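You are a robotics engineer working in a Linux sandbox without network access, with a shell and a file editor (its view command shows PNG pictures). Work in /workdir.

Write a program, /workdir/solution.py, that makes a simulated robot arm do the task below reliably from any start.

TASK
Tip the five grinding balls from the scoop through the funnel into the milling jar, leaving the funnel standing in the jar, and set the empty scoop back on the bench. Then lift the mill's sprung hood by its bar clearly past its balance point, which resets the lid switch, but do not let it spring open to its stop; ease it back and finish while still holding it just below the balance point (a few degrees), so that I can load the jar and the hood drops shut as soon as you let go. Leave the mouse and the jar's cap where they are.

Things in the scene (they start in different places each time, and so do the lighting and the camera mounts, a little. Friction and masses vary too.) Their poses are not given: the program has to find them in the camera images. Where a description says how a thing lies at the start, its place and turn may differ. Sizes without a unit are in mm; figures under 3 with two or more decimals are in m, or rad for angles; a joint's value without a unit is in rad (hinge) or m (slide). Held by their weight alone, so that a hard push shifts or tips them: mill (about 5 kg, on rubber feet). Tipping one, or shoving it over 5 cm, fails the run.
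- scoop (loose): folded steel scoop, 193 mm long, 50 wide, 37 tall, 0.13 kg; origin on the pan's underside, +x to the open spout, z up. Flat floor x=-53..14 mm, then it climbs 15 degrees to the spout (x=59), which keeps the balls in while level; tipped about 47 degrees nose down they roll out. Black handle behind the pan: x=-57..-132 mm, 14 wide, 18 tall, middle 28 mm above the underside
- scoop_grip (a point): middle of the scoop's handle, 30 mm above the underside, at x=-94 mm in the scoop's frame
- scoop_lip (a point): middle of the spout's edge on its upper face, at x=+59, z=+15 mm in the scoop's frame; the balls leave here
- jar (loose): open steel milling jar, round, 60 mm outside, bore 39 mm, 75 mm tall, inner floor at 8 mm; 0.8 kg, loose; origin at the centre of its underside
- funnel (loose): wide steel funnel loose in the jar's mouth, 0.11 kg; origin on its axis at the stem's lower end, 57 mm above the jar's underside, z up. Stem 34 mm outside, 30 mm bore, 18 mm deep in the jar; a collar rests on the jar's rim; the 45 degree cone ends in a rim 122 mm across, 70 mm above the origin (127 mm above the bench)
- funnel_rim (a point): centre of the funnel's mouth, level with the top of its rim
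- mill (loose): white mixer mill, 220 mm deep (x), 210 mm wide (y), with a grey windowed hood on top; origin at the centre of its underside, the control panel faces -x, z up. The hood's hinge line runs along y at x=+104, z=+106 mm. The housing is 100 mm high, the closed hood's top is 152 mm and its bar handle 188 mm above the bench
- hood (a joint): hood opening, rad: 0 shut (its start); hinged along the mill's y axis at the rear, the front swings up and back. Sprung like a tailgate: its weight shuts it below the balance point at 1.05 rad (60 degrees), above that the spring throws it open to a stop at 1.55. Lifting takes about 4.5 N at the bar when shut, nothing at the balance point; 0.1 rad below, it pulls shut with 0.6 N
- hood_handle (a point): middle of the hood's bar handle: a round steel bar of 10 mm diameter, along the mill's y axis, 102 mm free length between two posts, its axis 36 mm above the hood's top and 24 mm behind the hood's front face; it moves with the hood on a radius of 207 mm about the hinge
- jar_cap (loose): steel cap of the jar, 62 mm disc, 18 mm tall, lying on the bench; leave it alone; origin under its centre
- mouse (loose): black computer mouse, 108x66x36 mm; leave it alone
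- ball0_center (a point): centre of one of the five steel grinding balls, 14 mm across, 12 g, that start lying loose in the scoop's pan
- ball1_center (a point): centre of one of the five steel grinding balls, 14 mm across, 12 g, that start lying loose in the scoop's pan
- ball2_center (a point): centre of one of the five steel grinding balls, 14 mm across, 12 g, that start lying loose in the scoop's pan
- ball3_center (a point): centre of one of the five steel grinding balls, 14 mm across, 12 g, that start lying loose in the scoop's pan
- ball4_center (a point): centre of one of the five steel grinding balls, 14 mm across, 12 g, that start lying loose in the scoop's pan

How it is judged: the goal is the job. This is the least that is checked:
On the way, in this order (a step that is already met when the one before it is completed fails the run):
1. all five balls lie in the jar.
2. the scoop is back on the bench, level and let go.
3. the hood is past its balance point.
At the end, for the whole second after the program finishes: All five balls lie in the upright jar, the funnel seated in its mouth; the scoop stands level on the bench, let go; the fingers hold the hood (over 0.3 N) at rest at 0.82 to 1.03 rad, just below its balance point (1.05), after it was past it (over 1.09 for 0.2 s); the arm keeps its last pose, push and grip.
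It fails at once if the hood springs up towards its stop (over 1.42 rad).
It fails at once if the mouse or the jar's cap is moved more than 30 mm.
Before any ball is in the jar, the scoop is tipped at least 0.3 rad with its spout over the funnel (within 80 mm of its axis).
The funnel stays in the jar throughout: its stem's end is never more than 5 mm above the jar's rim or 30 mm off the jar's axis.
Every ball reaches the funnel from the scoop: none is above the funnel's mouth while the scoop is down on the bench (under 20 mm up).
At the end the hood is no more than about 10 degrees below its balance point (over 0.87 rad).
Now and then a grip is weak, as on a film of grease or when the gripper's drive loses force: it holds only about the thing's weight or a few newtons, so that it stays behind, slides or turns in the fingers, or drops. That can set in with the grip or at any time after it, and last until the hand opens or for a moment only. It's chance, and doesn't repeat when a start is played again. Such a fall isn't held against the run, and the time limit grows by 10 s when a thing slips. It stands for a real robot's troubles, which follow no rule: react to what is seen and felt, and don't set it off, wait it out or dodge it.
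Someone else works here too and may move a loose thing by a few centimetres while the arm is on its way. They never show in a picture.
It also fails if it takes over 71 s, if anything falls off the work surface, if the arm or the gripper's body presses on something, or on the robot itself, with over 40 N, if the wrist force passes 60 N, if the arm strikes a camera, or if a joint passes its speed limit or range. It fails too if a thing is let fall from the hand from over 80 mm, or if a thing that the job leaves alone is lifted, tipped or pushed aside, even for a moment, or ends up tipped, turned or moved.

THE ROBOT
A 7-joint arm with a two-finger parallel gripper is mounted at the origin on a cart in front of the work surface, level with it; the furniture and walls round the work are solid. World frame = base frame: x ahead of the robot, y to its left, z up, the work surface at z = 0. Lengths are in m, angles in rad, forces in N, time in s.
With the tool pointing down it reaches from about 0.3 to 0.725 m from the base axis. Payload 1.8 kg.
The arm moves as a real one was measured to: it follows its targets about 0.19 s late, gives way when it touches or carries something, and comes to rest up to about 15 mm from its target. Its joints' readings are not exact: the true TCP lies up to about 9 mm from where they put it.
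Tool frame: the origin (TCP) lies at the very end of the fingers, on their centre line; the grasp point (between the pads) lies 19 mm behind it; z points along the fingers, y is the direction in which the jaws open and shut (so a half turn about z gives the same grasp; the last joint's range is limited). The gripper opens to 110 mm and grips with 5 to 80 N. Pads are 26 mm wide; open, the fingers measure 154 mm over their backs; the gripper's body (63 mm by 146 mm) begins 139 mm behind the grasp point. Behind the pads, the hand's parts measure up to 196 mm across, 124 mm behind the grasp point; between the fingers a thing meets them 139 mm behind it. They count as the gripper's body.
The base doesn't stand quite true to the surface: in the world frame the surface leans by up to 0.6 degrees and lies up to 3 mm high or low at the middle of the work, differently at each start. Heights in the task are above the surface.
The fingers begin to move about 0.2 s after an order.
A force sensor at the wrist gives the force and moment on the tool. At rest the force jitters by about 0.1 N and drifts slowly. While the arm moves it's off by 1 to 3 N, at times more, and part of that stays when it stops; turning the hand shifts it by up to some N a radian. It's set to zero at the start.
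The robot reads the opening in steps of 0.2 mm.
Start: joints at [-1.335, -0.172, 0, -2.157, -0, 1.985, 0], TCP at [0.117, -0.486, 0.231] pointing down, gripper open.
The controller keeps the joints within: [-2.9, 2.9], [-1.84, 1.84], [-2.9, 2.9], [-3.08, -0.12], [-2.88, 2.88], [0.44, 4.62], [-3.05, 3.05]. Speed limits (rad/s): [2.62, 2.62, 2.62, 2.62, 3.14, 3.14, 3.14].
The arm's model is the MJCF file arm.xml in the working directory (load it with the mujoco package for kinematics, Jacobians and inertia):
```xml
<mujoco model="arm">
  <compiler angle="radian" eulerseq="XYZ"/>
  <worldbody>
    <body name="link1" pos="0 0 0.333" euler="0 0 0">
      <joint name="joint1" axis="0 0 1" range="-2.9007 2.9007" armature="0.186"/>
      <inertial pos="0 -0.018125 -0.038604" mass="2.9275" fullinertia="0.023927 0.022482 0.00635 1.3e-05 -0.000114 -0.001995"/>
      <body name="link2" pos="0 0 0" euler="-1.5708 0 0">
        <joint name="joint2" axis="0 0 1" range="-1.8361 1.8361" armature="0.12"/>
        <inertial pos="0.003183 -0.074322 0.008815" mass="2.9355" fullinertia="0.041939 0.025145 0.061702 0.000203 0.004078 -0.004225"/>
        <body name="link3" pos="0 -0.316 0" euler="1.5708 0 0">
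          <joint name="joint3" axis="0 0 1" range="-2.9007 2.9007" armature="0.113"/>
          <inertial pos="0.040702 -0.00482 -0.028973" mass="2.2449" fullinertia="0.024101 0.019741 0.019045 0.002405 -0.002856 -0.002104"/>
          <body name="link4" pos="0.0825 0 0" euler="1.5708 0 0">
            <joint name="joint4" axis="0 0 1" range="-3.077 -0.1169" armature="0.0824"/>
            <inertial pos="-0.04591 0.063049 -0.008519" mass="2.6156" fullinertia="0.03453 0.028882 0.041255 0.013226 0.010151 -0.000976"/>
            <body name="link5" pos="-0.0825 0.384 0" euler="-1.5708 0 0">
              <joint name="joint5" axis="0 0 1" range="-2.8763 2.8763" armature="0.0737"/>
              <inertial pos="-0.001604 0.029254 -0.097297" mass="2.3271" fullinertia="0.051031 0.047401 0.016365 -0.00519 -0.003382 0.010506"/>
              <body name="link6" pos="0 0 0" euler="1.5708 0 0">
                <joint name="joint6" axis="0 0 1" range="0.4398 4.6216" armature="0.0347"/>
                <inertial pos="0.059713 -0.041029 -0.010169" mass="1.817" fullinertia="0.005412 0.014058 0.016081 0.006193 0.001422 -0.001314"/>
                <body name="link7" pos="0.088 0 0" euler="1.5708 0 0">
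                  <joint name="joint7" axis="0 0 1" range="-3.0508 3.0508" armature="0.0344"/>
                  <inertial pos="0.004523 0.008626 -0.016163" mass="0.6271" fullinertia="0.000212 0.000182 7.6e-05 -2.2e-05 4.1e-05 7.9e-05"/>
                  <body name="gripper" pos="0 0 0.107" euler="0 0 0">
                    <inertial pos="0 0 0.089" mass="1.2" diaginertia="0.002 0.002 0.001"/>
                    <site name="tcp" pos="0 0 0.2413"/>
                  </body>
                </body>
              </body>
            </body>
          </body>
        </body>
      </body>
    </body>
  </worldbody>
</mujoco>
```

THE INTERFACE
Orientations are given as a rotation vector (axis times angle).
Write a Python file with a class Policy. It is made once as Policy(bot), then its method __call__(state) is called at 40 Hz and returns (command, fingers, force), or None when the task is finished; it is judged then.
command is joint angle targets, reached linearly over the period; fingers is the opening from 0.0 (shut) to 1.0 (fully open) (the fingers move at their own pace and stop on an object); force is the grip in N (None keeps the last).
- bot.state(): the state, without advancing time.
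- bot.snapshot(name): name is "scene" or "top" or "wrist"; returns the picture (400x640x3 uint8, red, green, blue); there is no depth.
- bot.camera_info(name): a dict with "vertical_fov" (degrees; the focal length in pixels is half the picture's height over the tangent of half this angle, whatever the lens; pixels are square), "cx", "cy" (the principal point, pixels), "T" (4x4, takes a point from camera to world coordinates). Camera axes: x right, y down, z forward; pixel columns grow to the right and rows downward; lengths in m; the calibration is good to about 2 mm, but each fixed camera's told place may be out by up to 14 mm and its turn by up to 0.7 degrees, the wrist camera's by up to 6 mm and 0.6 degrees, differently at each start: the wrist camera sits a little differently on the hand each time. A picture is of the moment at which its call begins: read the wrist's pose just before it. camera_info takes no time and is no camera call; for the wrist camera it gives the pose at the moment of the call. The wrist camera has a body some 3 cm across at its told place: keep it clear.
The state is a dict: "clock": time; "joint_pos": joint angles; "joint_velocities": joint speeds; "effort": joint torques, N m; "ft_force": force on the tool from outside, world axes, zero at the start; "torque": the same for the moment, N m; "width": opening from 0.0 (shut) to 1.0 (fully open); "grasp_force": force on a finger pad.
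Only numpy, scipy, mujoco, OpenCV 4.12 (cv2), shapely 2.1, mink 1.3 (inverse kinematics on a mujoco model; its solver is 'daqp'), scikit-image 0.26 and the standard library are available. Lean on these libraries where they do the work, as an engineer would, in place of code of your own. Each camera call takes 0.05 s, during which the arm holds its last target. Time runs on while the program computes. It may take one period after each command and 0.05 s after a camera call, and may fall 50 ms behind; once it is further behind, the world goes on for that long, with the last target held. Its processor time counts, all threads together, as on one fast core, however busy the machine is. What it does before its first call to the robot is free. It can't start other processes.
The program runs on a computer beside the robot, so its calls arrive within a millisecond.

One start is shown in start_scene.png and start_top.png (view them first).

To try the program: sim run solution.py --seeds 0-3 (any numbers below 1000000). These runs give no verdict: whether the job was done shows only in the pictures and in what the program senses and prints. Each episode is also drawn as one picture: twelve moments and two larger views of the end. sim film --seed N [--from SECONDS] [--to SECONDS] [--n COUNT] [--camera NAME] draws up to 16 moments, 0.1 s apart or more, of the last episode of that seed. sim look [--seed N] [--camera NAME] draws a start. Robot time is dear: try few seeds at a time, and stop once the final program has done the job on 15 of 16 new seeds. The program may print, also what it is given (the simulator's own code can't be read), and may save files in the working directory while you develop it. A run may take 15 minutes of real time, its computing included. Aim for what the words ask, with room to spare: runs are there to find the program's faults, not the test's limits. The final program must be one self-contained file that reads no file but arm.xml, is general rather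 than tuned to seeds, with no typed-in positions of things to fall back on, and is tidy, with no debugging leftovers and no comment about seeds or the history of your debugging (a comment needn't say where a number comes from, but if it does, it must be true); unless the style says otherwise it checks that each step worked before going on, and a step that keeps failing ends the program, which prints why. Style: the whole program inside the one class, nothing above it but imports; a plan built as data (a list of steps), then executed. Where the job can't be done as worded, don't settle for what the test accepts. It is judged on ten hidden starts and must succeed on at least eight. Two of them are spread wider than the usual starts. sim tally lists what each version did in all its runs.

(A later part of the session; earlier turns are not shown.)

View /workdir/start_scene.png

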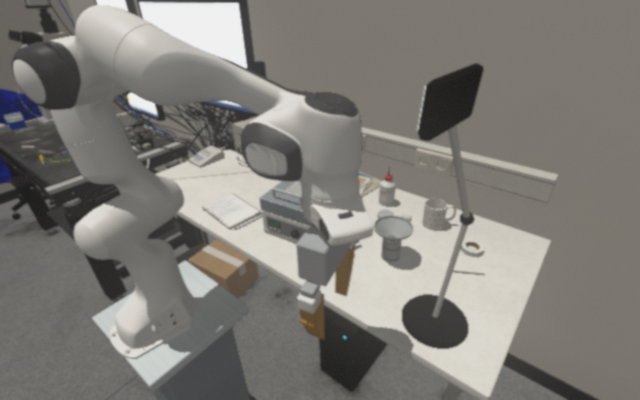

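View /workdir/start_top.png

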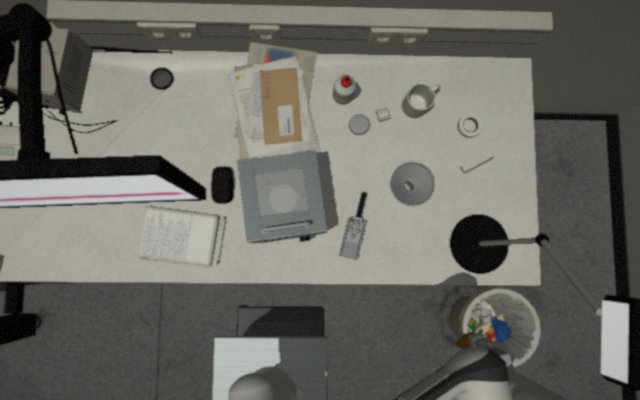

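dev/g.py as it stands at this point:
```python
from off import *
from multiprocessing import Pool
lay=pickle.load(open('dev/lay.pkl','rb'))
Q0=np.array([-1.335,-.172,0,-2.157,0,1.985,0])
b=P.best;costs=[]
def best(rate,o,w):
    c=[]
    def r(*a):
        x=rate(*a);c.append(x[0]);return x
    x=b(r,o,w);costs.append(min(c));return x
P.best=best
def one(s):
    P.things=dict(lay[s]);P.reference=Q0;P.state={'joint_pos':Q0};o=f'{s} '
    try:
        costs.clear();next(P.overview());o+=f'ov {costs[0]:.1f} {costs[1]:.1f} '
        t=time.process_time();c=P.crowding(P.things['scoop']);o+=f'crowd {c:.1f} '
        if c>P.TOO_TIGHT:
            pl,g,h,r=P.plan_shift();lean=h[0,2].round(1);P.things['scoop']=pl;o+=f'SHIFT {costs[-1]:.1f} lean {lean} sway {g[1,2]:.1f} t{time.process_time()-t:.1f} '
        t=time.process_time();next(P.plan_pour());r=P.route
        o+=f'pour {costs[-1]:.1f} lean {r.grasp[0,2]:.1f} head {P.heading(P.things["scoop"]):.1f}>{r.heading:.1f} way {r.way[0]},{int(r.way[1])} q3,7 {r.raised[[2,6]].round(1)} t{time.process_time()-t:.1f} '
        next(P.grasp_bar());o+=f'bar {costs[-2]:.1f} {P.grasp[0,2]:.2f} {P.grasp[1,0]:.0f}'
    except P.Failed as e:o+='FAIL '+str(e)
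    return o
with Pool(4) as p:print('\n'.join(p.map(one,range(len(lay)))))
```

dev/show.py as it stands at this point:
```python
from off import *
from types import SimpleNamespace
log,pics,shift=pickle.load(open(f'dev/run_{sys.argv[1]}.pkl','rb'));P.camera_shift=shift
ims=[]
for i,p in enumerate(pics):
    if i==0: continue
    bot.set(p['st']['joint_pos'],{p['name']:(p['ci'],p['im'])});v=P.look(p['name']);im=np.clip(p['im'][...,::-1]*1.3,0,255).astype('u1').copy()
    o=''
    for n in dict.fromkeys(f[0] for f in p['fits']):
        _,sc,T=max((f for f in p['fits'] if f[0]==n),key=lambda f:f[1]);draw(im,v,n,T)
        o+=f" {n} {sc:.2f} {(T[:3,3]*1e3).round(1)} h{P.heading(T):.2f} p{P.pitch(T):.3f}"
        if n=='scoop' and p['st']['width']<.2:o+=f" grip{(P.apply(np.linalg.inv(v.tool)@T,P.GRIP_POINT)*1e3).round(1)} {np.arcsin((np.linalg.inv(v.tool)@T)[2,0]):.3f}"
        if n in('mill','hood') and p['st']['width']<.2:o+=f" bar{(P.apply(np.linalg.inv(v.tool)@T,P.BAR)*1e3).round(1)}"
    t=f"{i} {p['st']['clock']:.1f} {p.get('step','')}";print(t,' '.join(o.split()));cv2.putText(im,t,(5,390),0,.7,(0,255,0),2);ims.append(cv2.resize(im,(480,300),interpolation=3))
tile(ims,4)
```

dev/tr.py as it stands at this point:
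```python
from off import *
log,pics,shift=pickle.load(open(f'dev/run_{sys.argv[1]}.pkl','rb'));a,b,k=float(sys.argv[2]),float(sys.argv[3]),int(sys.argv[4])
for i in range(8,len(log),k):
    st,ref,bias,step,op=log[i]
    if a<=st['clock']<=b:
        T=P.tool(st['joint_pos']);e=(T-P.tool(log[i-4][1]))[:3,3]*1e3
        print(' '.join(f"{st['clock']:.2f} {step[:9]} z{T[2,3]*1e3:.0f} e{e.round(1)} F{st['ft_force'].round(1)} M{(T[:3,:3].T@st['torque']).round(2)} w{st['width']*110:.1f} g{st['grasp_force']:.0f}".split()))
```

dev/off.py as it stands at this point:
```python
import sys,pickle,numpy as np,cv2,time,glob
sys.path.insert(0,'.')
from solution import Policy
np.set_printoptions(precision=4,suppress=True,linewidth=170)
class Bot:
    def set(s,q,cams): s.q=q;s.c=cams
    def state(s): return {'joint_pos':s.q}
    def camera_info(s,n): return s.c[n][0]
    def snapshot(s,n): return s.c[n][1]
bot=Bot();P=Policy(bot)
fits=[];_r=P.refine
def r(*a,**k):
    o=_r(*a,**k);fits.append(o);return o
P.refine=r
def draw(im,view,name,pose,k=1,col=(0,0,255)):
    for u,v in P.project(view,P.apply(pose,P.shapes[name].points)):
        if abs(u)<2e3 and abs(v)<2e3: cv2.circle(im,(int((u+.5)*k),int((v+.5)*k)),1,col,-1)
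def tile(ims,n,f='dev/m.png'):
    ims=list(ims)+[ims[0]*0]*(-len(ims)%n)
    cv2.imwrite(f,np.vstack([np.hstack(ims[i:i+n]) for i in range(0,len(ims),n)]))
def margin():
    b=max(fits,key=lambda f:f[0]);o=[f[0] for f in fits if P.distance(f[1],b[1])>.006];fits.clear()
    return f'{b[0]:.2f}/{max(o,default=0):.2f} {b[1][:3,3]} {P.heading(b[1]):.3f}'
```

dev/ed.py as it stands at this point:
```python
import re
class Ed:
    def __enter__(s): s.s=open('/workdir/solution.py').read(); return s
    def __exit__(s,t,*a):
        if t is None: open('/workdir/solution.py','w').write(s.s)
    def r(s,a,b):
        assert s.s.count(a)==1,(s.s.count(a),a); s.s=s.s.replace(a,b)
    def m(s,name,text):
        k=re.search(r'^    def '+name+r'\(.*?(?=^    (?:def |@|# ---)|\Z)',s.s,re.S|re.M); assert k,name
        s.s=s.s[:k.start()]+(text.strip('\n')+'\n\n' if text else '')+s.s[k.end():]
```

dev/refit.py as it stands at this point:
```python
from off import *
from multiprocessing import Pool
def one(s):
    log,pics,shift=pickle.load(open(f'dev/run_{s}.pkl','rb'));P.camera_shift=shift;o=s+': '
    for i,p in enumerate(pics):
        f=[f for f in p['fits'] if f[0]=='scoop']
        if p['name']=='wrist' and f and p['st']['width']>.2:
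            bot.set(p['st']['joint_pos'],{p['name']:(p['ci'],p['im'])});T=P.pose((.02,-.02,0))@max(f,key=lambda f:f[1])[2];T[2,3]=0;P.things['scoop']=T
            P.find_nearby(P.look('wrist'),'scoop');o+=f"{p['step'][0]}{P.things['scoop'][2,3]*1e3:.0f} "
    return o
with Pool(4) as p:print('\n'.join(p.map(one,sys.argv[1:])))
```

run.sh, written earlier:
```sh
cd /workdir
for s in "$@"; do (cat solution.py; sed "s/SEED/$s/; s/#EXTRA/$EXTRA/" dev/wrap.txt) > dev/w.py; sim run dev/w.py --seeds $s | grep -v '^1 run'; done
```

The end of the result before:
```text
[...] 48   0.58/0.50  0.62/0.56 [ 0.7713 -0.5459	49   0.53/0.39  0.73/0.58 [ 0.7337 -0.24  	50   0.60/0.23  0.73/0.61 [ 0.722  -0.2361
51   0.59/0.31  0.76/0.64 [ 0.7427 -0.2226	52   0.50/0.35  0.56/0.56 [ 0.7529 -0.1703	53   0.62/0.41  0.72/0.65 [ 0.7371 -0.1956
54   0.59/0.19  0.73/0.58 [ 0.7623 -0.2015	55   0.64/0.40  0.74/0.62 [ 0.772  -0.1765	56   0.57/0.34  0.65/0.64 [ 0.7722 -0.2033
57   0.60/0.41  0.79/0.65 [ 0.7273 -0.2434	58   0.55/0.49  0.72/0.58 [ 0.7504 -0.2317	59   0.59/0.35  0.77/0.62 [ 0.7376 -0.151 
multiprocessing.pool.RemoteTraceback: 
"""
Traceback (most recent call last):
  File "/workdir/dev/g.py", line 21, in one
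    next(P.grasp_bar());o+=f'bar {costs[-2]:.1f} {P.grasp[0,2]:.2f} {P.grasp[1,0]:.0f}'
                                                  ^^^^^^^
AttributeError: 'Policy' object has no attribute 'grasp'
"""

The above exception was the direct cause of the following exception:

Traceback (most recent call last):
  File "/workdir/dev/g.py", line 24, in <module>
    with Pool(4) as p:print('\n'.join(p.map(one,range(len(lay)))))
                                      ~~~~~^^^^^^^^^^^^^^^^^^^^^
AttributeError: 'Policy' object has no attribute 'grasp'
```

```bash
cd /workdir; export OMP_NUM_THREADS=1; sed -i 's/P\.grasp\[/P.bar_grasp[/g' dev/g.py; python dev/g.py | cut -d' ' -f1,5- | grep -E 'SHIFT|FAIL|pour [0-9]{2}'; bash dev/run.sh 36 29 55
```

```text
4 crowd 12.0 SHIFT 3.1 lean -0.5 sway -0.0 t0.5 pour 3.5 lean 0.0 head -2.9>-2.3 way 0.0,0 q3,7 [-0.   2.4] t0.4 bar 0.6 0.00 1
7 crowd 12.0 SHIFT 1.3 lean -0.3 sway -0.0 t0.4 pour 2.4 lean 0.0 head -2.3>-2.0 way 0.0,0 q3,7 [-0.   1.8] t0.4 bar 0.9 -0.00 -1
12 crowd 63.2 SHIFT 3.9 lean 0.0 sway -0.0 t0.7 pour 3.7 lean 0.2 head 2.2>1.3 way 0.0,0 q3,7 [ 0.  -2.9] t0.4 bar 0.8 -0.00 -1
18 crowd 8.1 SHIFT 3.2 lean -0.5 sway -0.0 t0.7 pour 5.1 lean 0.2 head 2.7>4.2 way 0.0,0 q3,7 [-0.4  2.9] t0.6 bar 0.8 -0.00 -1
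20 crowd 96.8 SHIFT 13.5 lean -0.5 sway -0.0 t0.6 pour 2.4 lean 0.0 head -2.7>-2.1 way 0.0,0 q3,7 [-0.   2.1] t0.4 bar 1.1 -0.00 -1
21 crowd 62.1 SHIFT 1.1 lean 0.0 sway -0.0 t0.4 pour 1.3 lean 0.4 head 0.5>0.8 way 0.0,0 q3,7 [ 0.1 -1.7] t0.5 bar 0.8 0.00 1
22 crowd 12.0 SHIFT 7.4 lean 0.0 sway 0.5 t0.6 pour 2.9 lean 0.4 head -1.3>0.8 way 0.0,0 q3,7 [-0.   1.2] t0.5 bar 0.7 -0.00 -1
24 crowd 96.8 SHIFT 19.8 lean -0.3 sway -0.5 t0.5 pour 3.2 lean 0.0 head -3.0>-2.7 way 0.0,0 q3,7 [0.  2.4] t0.3 bar 0.8 -0.00 -1
27 crowd 12.0 SHIFT 5.4 lean 0.0 sway 0.2 t0.5 pour 3.0 lean 0.0 head -0.7>-1.9 way 0.0,0 q3,7 [-0.   0.4] t0.5 bar 1.2 -0.00 -1
36 crowd 97.5 SHIFT 17.1 lean 0.0 sway 0.5 t0.8 pour 5.4 lean 0.0 head 2.7>3.6 way 0.0,0 q3,7 [-0.8  2.9] t0.2 bar 0.4 -0.00 -1
38 crowd 6.5 pour 10.8 lean 0.0 head 2.3>1.1 way 0.0,0 q3,7 [ 0.3 -2.9] t0.7 bar 0.4 -0.00 -1
39 crowd 87.9 SHIFT 6.3 lean -0.5 sway -0.0 t0.6 pour 3.8 lean 0.2 head -2.7>0.9 way 0.0,1 q3,7 [-0.   2.2] t0.5 bar 1.1 -0.00 -1
41 crowd 8.3 SHIFT 0.8 lean 0.0 sway -0.0 t0.4 pour 1.6 lean 0.4 head 1.3>1.0 way 0.0,0 q3,7 [ 0.  -2.2] t0.6 bar 0.7 -0.00 -1
44 crowd 73.0 SHIFT 8.7 lean -0.5 sway 0.2 t0.7 pour 3.3 lean 0.4 head 3.0>4.2 way 0.0,0 q3,7 [-0.   2.9] t0.6 bar 1.1 -0.00 -1
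47 crowd 12.0 SHIFT 1.6 lean -0.3 sway -0.0 t0.5 pour 6.2 lean 0.0 head -1.2>-2.1 way 0.0,0 q3,7 [-0.   0.6] t0.5 bar 0.4 0.00 1
51 crowd 8.1 SHIFT 3.0 lean 0.3 sway -0.0 t0.5 pour 1.6 lean 0.4 head 1.3>1.0 way 0.0,0 q3,7 [ 0.1 -2.2] t0.4 bar 0.8 0.00 1
53 crowd 9.2 SHIFT 0.8 lean 0.0 sway -0.0 t0.4 pour 2.5 lean 0.4 head -0.3>-2.1 way 0.0,0 q3,7 [-0.  -0.4] t0.5 bar 0.9 -0.00 -1
55 crowd 64.5 SHIFT 8.1 lean 0.3 sway -0.2 t0.9 pour 3.3 lean 0.2 head 2.3>1.4 way 0.0,0 q3,7 [ 0.1 -2.9] t0.5 bar 1.4 -0.00 -1
56 crowd 76.0 SHIFT 71.5 lean -0.5 sway 0.4 t0.5 pour 2.3 lean 0.4 head -0.6>0.9 way 0.0,0 q3,7 [-0.  -0.5] t0.4 bar 0.3 -0.00 -1
seed 36: ran (45.79 s, 4.39 s of it while the program computed)
  peaks (forces smoothed over 0.04 s; joint_speed as a share of its limit): {'wrist_N': 6.12, 'joint_speed': 0.65}
  printed:
    touched True 0.0166
    rise 0.0032 0.0104
    lift scoop: the scoop slips in the fingers
    touched True 0.0104
    rise 0.0034 0.0106
    lift scoop: the scoop slips in the fingers
    touched True 0.01
    rise 0.0034 0.0104
    lift scoop: the scoop slips in the fingers
    touched True 0.0113
    stopping, 'lift scoop' failed 3 times
    END lift scoop 44.5
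seed 36 drawn, picture: /workdir/pics/film_19_36.png
seed 29: ran (53.98 s, 4.35 s of it while the program computed)
  peaks (forces smoothed over 0.04 s; joint_speed as a share of its limit): {'wrist_N': 6.12, 'joint_speed': 0.54}
  printed:
    touched True 0.0111
    rise 0.0082 0.0101
    pan 0.01
    touched True 0.0118
    pan 0.01
    jam 0.01
    hood 0.749 0.72 0.72
    hood 1.217 1.203 0.69
    hood 0.981 0.961 0.72
    END ease hood back 52.7
seed 29 drawn, picture: /workdir/pics/film_20_29.png
seed 55: ran (58.6 s, 4.8 s of it while the program computed)
  peaks (forces smoothed over 0.04 s; joint_speed as a share of its limit): {'wrist_N': 5.69, 'joint_speed': 0.65}; upsets: ['mill was moved 21 mm at 44.0 s']
  printed:
    touched True 0.0167
    rise 0.0136 0.0111
    pan 0.01
    touched True 0.0142
    pan 0.17
    jam 0.02
    grasp bar: the mill has moved
    hood 0.76 0.74 0.65
    hood 1.224 1.203 0.63
    hood 0.987 0.968 0.63
    END ease hood back 57.3
seed 55 drawn, picture: /workdir/pics/film_21_55.png
```

```bash
cd /workdir; export OMP_NUM_THREADS=1; python dev/show.py 55 | tail -10; cp dev/m.png dev/a.png; python dev/show.py 36 | head -11;  python dev/tr.py 36 19 23 5;  python -c "
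import cv2,numpy as np
a=cv2.imread('dev/a.png');b=cv2.imread('dev/m.png');cv2.imwrite('dev/m.png',np.vstack([a[1200:1500],b[300:900]]))"
```

View /workdir/dev/m.png

```text
14 35.9 put scoop down scoop 0.67 [ 464.4 -310. 31.8] h2.32 p-0.008 grip[ 0.6 -0.2 -13.2] 0.328
15 39.2 check scoop scoop 0.67 [ 467.3 -316.2 -1.2] h2.31 p-0.000
16 40.9 check funnel funnel 0.69 [ 564.3 -243. -5.5] h0.00 p-0.000
17 43.2 grasp bar mill 0.67 [542.7 16.5 -3.6] h0.10 p-0.000
18 44.7 grasp bar mill 0.69 [522.8 26.4 -3.2] h0.11 p-0.000
19 47.3 grasp bar mill 0.66 [523.8 24.4 -3.7] h0.11 p-0.000
20 48.9 grasp bar mill 0.68 [522.8 26.2 -2.8] h0.11 p-0.000
21 52.6 lift hood hood 0.65 [481.1 20.2 95.1] h0.07 p0.740 bar[ 2.7 -1. -13.5]
22 54.6 lift hood hood 0.63 [493.4 23.6 161.7] h0.03 p1.203 bar[ 4. -1.5 -15.5]
23 56.9 ease hood back hood 0.63 [482.8 22.2 128.1] h0.06 p0.968 bar[ 3.5 -1.9 -14.9]
1 0.1 survey scoop 0.60 [ 489. -321.5 0. ] h2.65 p-0.000 funnel 0.59 [ 510.3 -433.9 0. ] h0.00 p-0.000 mill 0.64 [492.3 -98.4 0. ] h0.15 p-0.000 cap 0.72 [ 720.3 -210.3 0. ] h0.00 p-0.000
2 3.4 look closer funnel 0.79 [ 516.2 -443.3 -7.8] h0.00 p-0.000 scoop 0.68 [ 501.2 -334.5 -4.4] h2.67 p-0.000
3 6.4 make room scoop 0.71 [ 504.9 -331.9 -1.9] h2.64 p-0.000
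4 7.8 make room scoop 0.69 [ 504.6 -329.3 0.6] h2.65 p-0.000
5 9.4 make room scoop 0.65 [ 504.5 -327.8 1.8] h2.66 p-0.000
6 14.7 make room scoop 0.69 [ 564.1 -295.3 -3.3] h2.61 p-0.000
7 19.9 grasp scoop scoop 0.65 [ 559.5 -300.3 -3.1] h2.64 p-0.000
8 21.4 grasp scoop scoop 0.70 [ 560.3 -298.3 -0.9] h2.64 p-0.000
9 22.9 grasp scoop scoop 0.71 [ 560.6 -296.2 2.3] h2.64 p-0.000
10 24.6 lift scoop scoop 0.65 [ 564.6 -300.5 5.5] h2.64 p0.052 grip[ 0.6 -0.8 -14.6] 0.043
11 28.5 grasp scoop scoop 0.66 [ 556.6 -297.2 -3.1] h2.63 p-0.000
19.06 grasp sco z147 e[-1.1 -0.1 -0.3] F[ 0.3 -0.3 -0.2] M[ 0.11 -0.11 0.01] w38.1 g0
19.18 grasp sco z153 e[-1. -0.1 -0.3] F[-1.2 0.4 0.4] M[ 0.11 -0.09 0. ] w38.1 g0
19.31 grasp sco z158 e[-0.9 -0.1 -0.3] F[-0.4 -0.5 -0.4] M[ 0.1 -0.07 0.01] w38.1 g0
19.43 grasp sco z161 e[-0.7 -0.2 -0.2] F[-0.2 -0.2 0.3] M[ 0.1 -0.05 0. ] w38.1 g0
19.56 grasp sco z164 e[-0.6 -0.3 -0.2] F[-0.3 0.1 -0.5] M[ 0.1 -0.05 0. ] w38.1 g0
19.68 grasp sco z164 e[-0.7 -0.5 -0.4] F[-0.6 0.2 -0.3] M[ 0.13 -0.04 0. ] w38.1 g0
19.81 grasp sco z164 e[-0.6 -0.5 -0.4] F[-0.4 0.5 -0.3] M[ 0.1 -0.04 0. ] w38.1 g0
20.15 grasp sco z165 e[-0.2 -0.9 -0.2] F[-0.3 0.4 -0.2] M[ 0.1 -0.04 0. ] w38.1 g0
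20.27 grasp sco z164 e[ 0.5 -1.9 -0.2] F[0. 0.6 1. ] M[ 0.08 -0.06 -0. ] w38.1 g0
20.40 grasp sco z157 e[ 1. -2.3 -0.7] F[-0.8 0.3 0.9] M[ 0.13 -0.04 0.01] w38.1 g0
20.52 grasp sco z144 e[ 0.9 0.5 -0. ] F[0. 0.3 0.9] M[ 0.1 -0.02 -0. ] w38.1 g0
20.65 grasp sco z127 e[0.7 3.2 2. ] F[0.3 0.3 0.8] M[ 0.1 -0.01 0. ] w38.1 g0
20.77 grasp sco z109 e[0.2 4.2 3.7] F[ 0.1 0.3 -0.1] M[ 0.13 -0.01 0. ] w38.1 g0
20.90 grasp sco z92 e[-0.4 4.3 4.3] F[-0.1 0.1 0. ] M[ 0.14 -0.02 -0. ] w38.1 g0
21.02 grasp sco z79 e[-1. 3.9 3.9] F[-0.5 1.1 -1.3] M[ 0.12 -0.02 0. ] w38.1 g0
21.15 grasp sco z73 e[-1.9 2.7 2.9] F[-0.1 0.2 -0.4] M[ 0.14 -0.06 0. ] w38.1 g0
21.27 grasp sco z71 e[-2.8 2.3 1.4] F[-0.3 0.4 -0.6] M[ 0.1 -0.03 -0. ] w38.1 g0
21.60 grasp sco z70 e[-3.7 1.7 0. ] F[-0.3 0.2 0.1] M[ 0.11 -0.05 0. ] w38.1 g0
21.73 grasp sco z69 e[-3.9 1.6 -0.1] F[-0.6 0.2 0.5] M[ 0.08 -0. 0.01] w38.1 g0
21.85 grasp sco z66 e[-2.9 0.3 -0.6] F[-0.5 0.2 0.8] M[ 0.12 -0.03 0. ] w38.1 g0
21.98 grasp sco z58 e[-1. -0. -1.6] F[-0. 0.5 0.2] M[ 0.09 -0.04 0. ] w38.1 g0
22.10 grasp sco z48 e[ 0.4 -0.5 -2.1] F[-0.2 0.9 0.2] M[ 0.1 -0.04 -0. ] w38.1 g0
22.23 grasp sco z37 e[ 1.3 -1.1 -1.6] F[-0.4 0.3 0.3] M[ 0.11 -0.03 0.01] w38.1 g0
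22.35 grasp sco z28 e[ 2. -1.4 -0.5] F[ 0.2 0.1 -0.9] M[ 0.11 -0.03 -0. ] w38.1 g0
22.48 grasp sco z20 e[ 2.4 -1.4 0.7] F[-0.3 -0. -0.1] M[ 0.11 -0.03 0. ] w38.1 g0
22.60 grasp sco z15 e[ 2.4 -1.3 1.6] F[-0.4 0.5 -0.6] M[ 0.09 -0.03 0. ] w38.1 g0
22.73 grasp sco z14 e[ 1.9 -1.3 1.8] F[-0.4 0.4 -0.2] M[ 0.12 -0.03 -0. ] w38.1 g0
22.85 grasp sco z14 e[ 1.9 -1.3 1.8] F[-0.2 0.6 -0.1] M[ 0.07 -0.03 0. ] w38.1 g0
```

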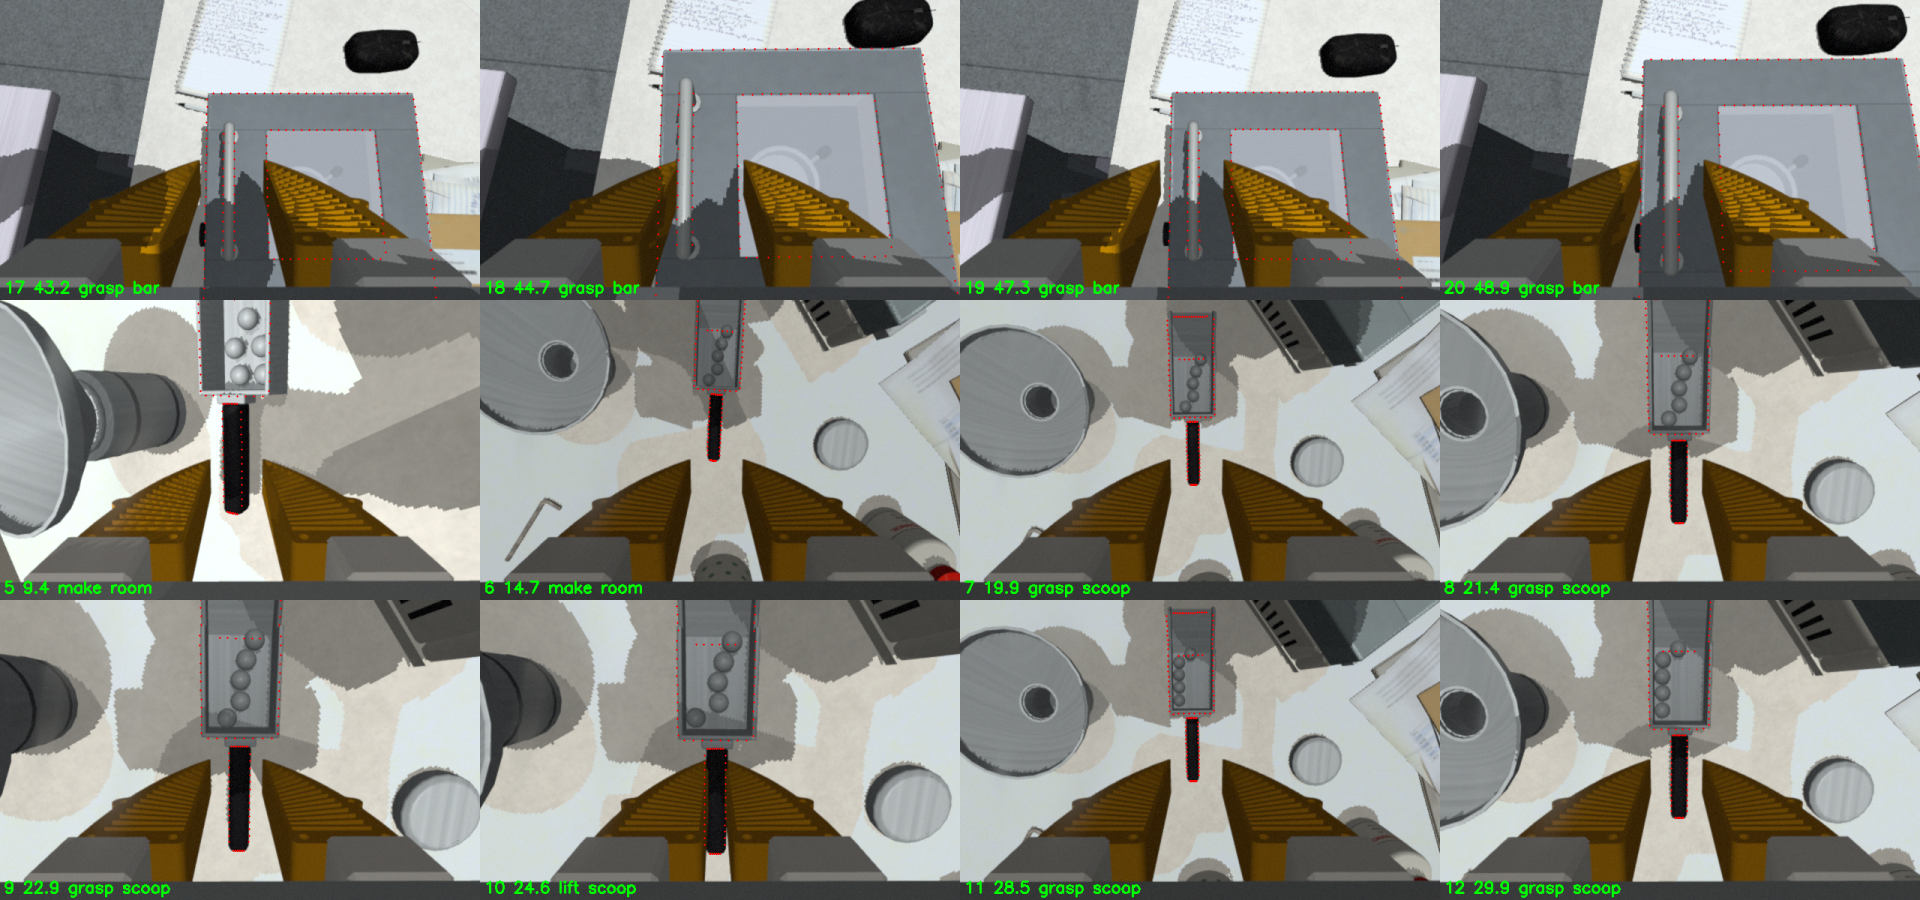

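```bash
cd /workdir; export OMP_NUM_THREADS=1; cat > dev/lift.py <<'E'
from off import *
P.holding=lambda:1
for s in sys.argv[1:]:
    log,pics,shift=pickle.load(open(f'dev/run_{s}.pkl','rb'));P.camera_shift=shift
    for a,p in zip(pics,pics[1:]):
        if p.get('step')=='lift scoop' and p['st']['width']<.2:
            S=max(a['fits'],key=lambda f:f[1]-.03*(f[2][2,3]/.01)**2)[2];T0=P.tool(a['st']['joint_pos']);P.things['scoop']=S
            lean=round(np.arcsin((np.linalg.inv(T0)@S)[2,0])*5)/5;P.in_hand=np.linalg.inv(P.handle_grasp(lean));P.in_hand[:3,3]+=(P.apply(np.linalg.inv(T0)@S,P.GRIP_POINT)-P.apply(P.in_hand,P.GRIP_POINT))*(1,0,1)
            bot.set(p['st']['joint_pos'],{p['name']:(p['ci'],p['im'])});v=P.find_scoop_in_hand();T=v.tool
            dM=(p['st']['torque']-a['st']['torque'])@T[:3,1];ex=np.cross(P.apply(S,(-.015,0,.02))-P.apply(T,(0,0,-.2413)),(0,0,-1.86))@T[:3,1]
            print(s,lean,'rise',round(((T@P.in_hand)-S)[2,3]*1e3,1),'dM',round(dM,2),round(ex,2),'ratio',round(dM/ex,2),'dpitch',round(T[2,0]-T0[2,0],3),'dF',round((p['st']['ft_force']-a['st']['ft_force'])[2],1))
E
S="15 24 5 6 56 36 20 8 29 55 3 11"; python dev/lift.py $S; cat > dev/x.py <<'E'
from ed import Ed
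with Ed() as e:
    e.r("pan = [along(-52, 14, 25, 32, 12), both_sides((17, 25, 22), (55, 25, 32), 8),\n","pan = [along(-52, 14, 25, 32, 12), along(-48, 14, 22.5, 31, 8), along(-45, 14, 22.5, 3, 6),\n               both_sides((17, 25, 22), (55, 25, 32), 8), both_sides((17, 22.5, 4), (55, 22.5, 14), 5),\n")
    e.r("across(14, 17, 3, 6)","across(14, 17, 3, 10)")
    e.r('''            for pair in set(map(tuple, self.data.contact.geom)):
                clearance = min(clearance, mujoco.mj_geomDistance(self.model, self.data, *pair, 0.05, None))
''','''            for pair in np.unique(self.data.contact.geom, axis=0):  # either measure can come out too small
                by_contact = self.data.contact.dist[(self.data.contact.geom == pair).all(axis=1)].min()
                by_distance = mujoco.mj_geomDistance(self.model, self.data, *pair, 0.05, None)
                clearance = min(clearance, max(by_contact, by_distance))
''')
E
python dev/x.py; python dev/lift.py $S | cut -d' ' -f1-4 | paste -s; python dev/refit.py $S
```

```text
15 0.4 rise 10.1 dM -0.34 -0.28 ratio 1.21 dpitch -0.007 dF -2.5
24 0.0 rise 15.3 dM -0.09 -0.12 ratio 0.74 dpitch -0.002 dF -2.1
5 0.2 rise 13.5 dM -0.23 -0.2 ratio 1.13 dpitch -0.002 dF -2.3
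6 0.0 rise 12.2 dM -0.1 -0.12 ratio 0.79 dpitch -0.003 dF -2.5
56 0.2 rise 2.7 dM -0.24 -0.2 ratio 1.17 dpitch -0.005 dF -1.9
36 0.0 rise 2.5 dM -0.12 -0.13 ratio 0.99 dpitch -0.009 dF -1.8
36 0.0 rise 3.3 dM -0.11 -0.13 ratio 0.89 dpitch -0.006 dF -1.8
36 0.0 rise 3.6 dM -0.12 -0.13 ratio 0.98 dpitch -0.007 dF -2.5
20 0.2 rise 11.9 dM -0.25 -0.2 ratio 1.24 dpitch 0.002 dF -2.1
8 0.6 rise 8.2 dM -0.53 -0.36 ratio 1.49 dpitch -0.011 dF -2.4
29 0.0 rise 8.1 dM -0.08 -0.12 ratio 0.64 dpitch -0.002 dF -2.2
55 0.2 rise 13.4 dM -0.25 -0.21 ratio 1.21 dpitch -0.004 dF -1.8
3 0.0 rise 10.2 dM -0.13 -0.12 ratio 1.03 dpitch -0.004 dF -2.7
11 0.0 rise 12.9 dM -0.11 -0.12 ratio 0.93 dpitch 0.001 dF -1.7
15 0.4 rise 9.9	24 0.0 rise 14.0	5 0.2 rise 11.8	6 0.0 rise 11.6	56 0.2 rise 2.5	36 0.0 rise 14.9	36 0.0 rise 14.3	36 0.0 rise 14.3	20 0.2 rise 11.8	8 0.6 rise 8.1	29 0.0 rise 7.3	55 0.2 rise 11.3	3 0.0 rise 10.1	11 0.0 rise 12.6
15: l-2 g-7 g-6 g-6 i1 
24: l1 m-5 m-10 m-4 m-8 g-8 g-6 g-1 i-8 
5: l-1 g-2 g-5 g-4 i-7 
6: l-1 g4 g2 g4 i-2 
56: l-6 m2 m-5 m-0 m-4 g7 g-1 g3 c8 
36: l-3 m-1 m1 m2 m-1 g5 g-1 g2 g5 g-1 g2 g4 g-0 g2 
20: l6 m3 m2 m4 m-2 g2 g3 g2 c3 
8: l-11 g-5 g-3 g-3 c-8 
29: l-9 m-5 m-2 m1 m-3 g-4 g-2 g1 c-1 
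55: l-5 m-6 m-5 m-3 m-1 g1 g1 g1 c-1 
3: l-1 g-1 g-3 g-1 c-3 
11: l8 g1 g-1 g-2 c-5
```

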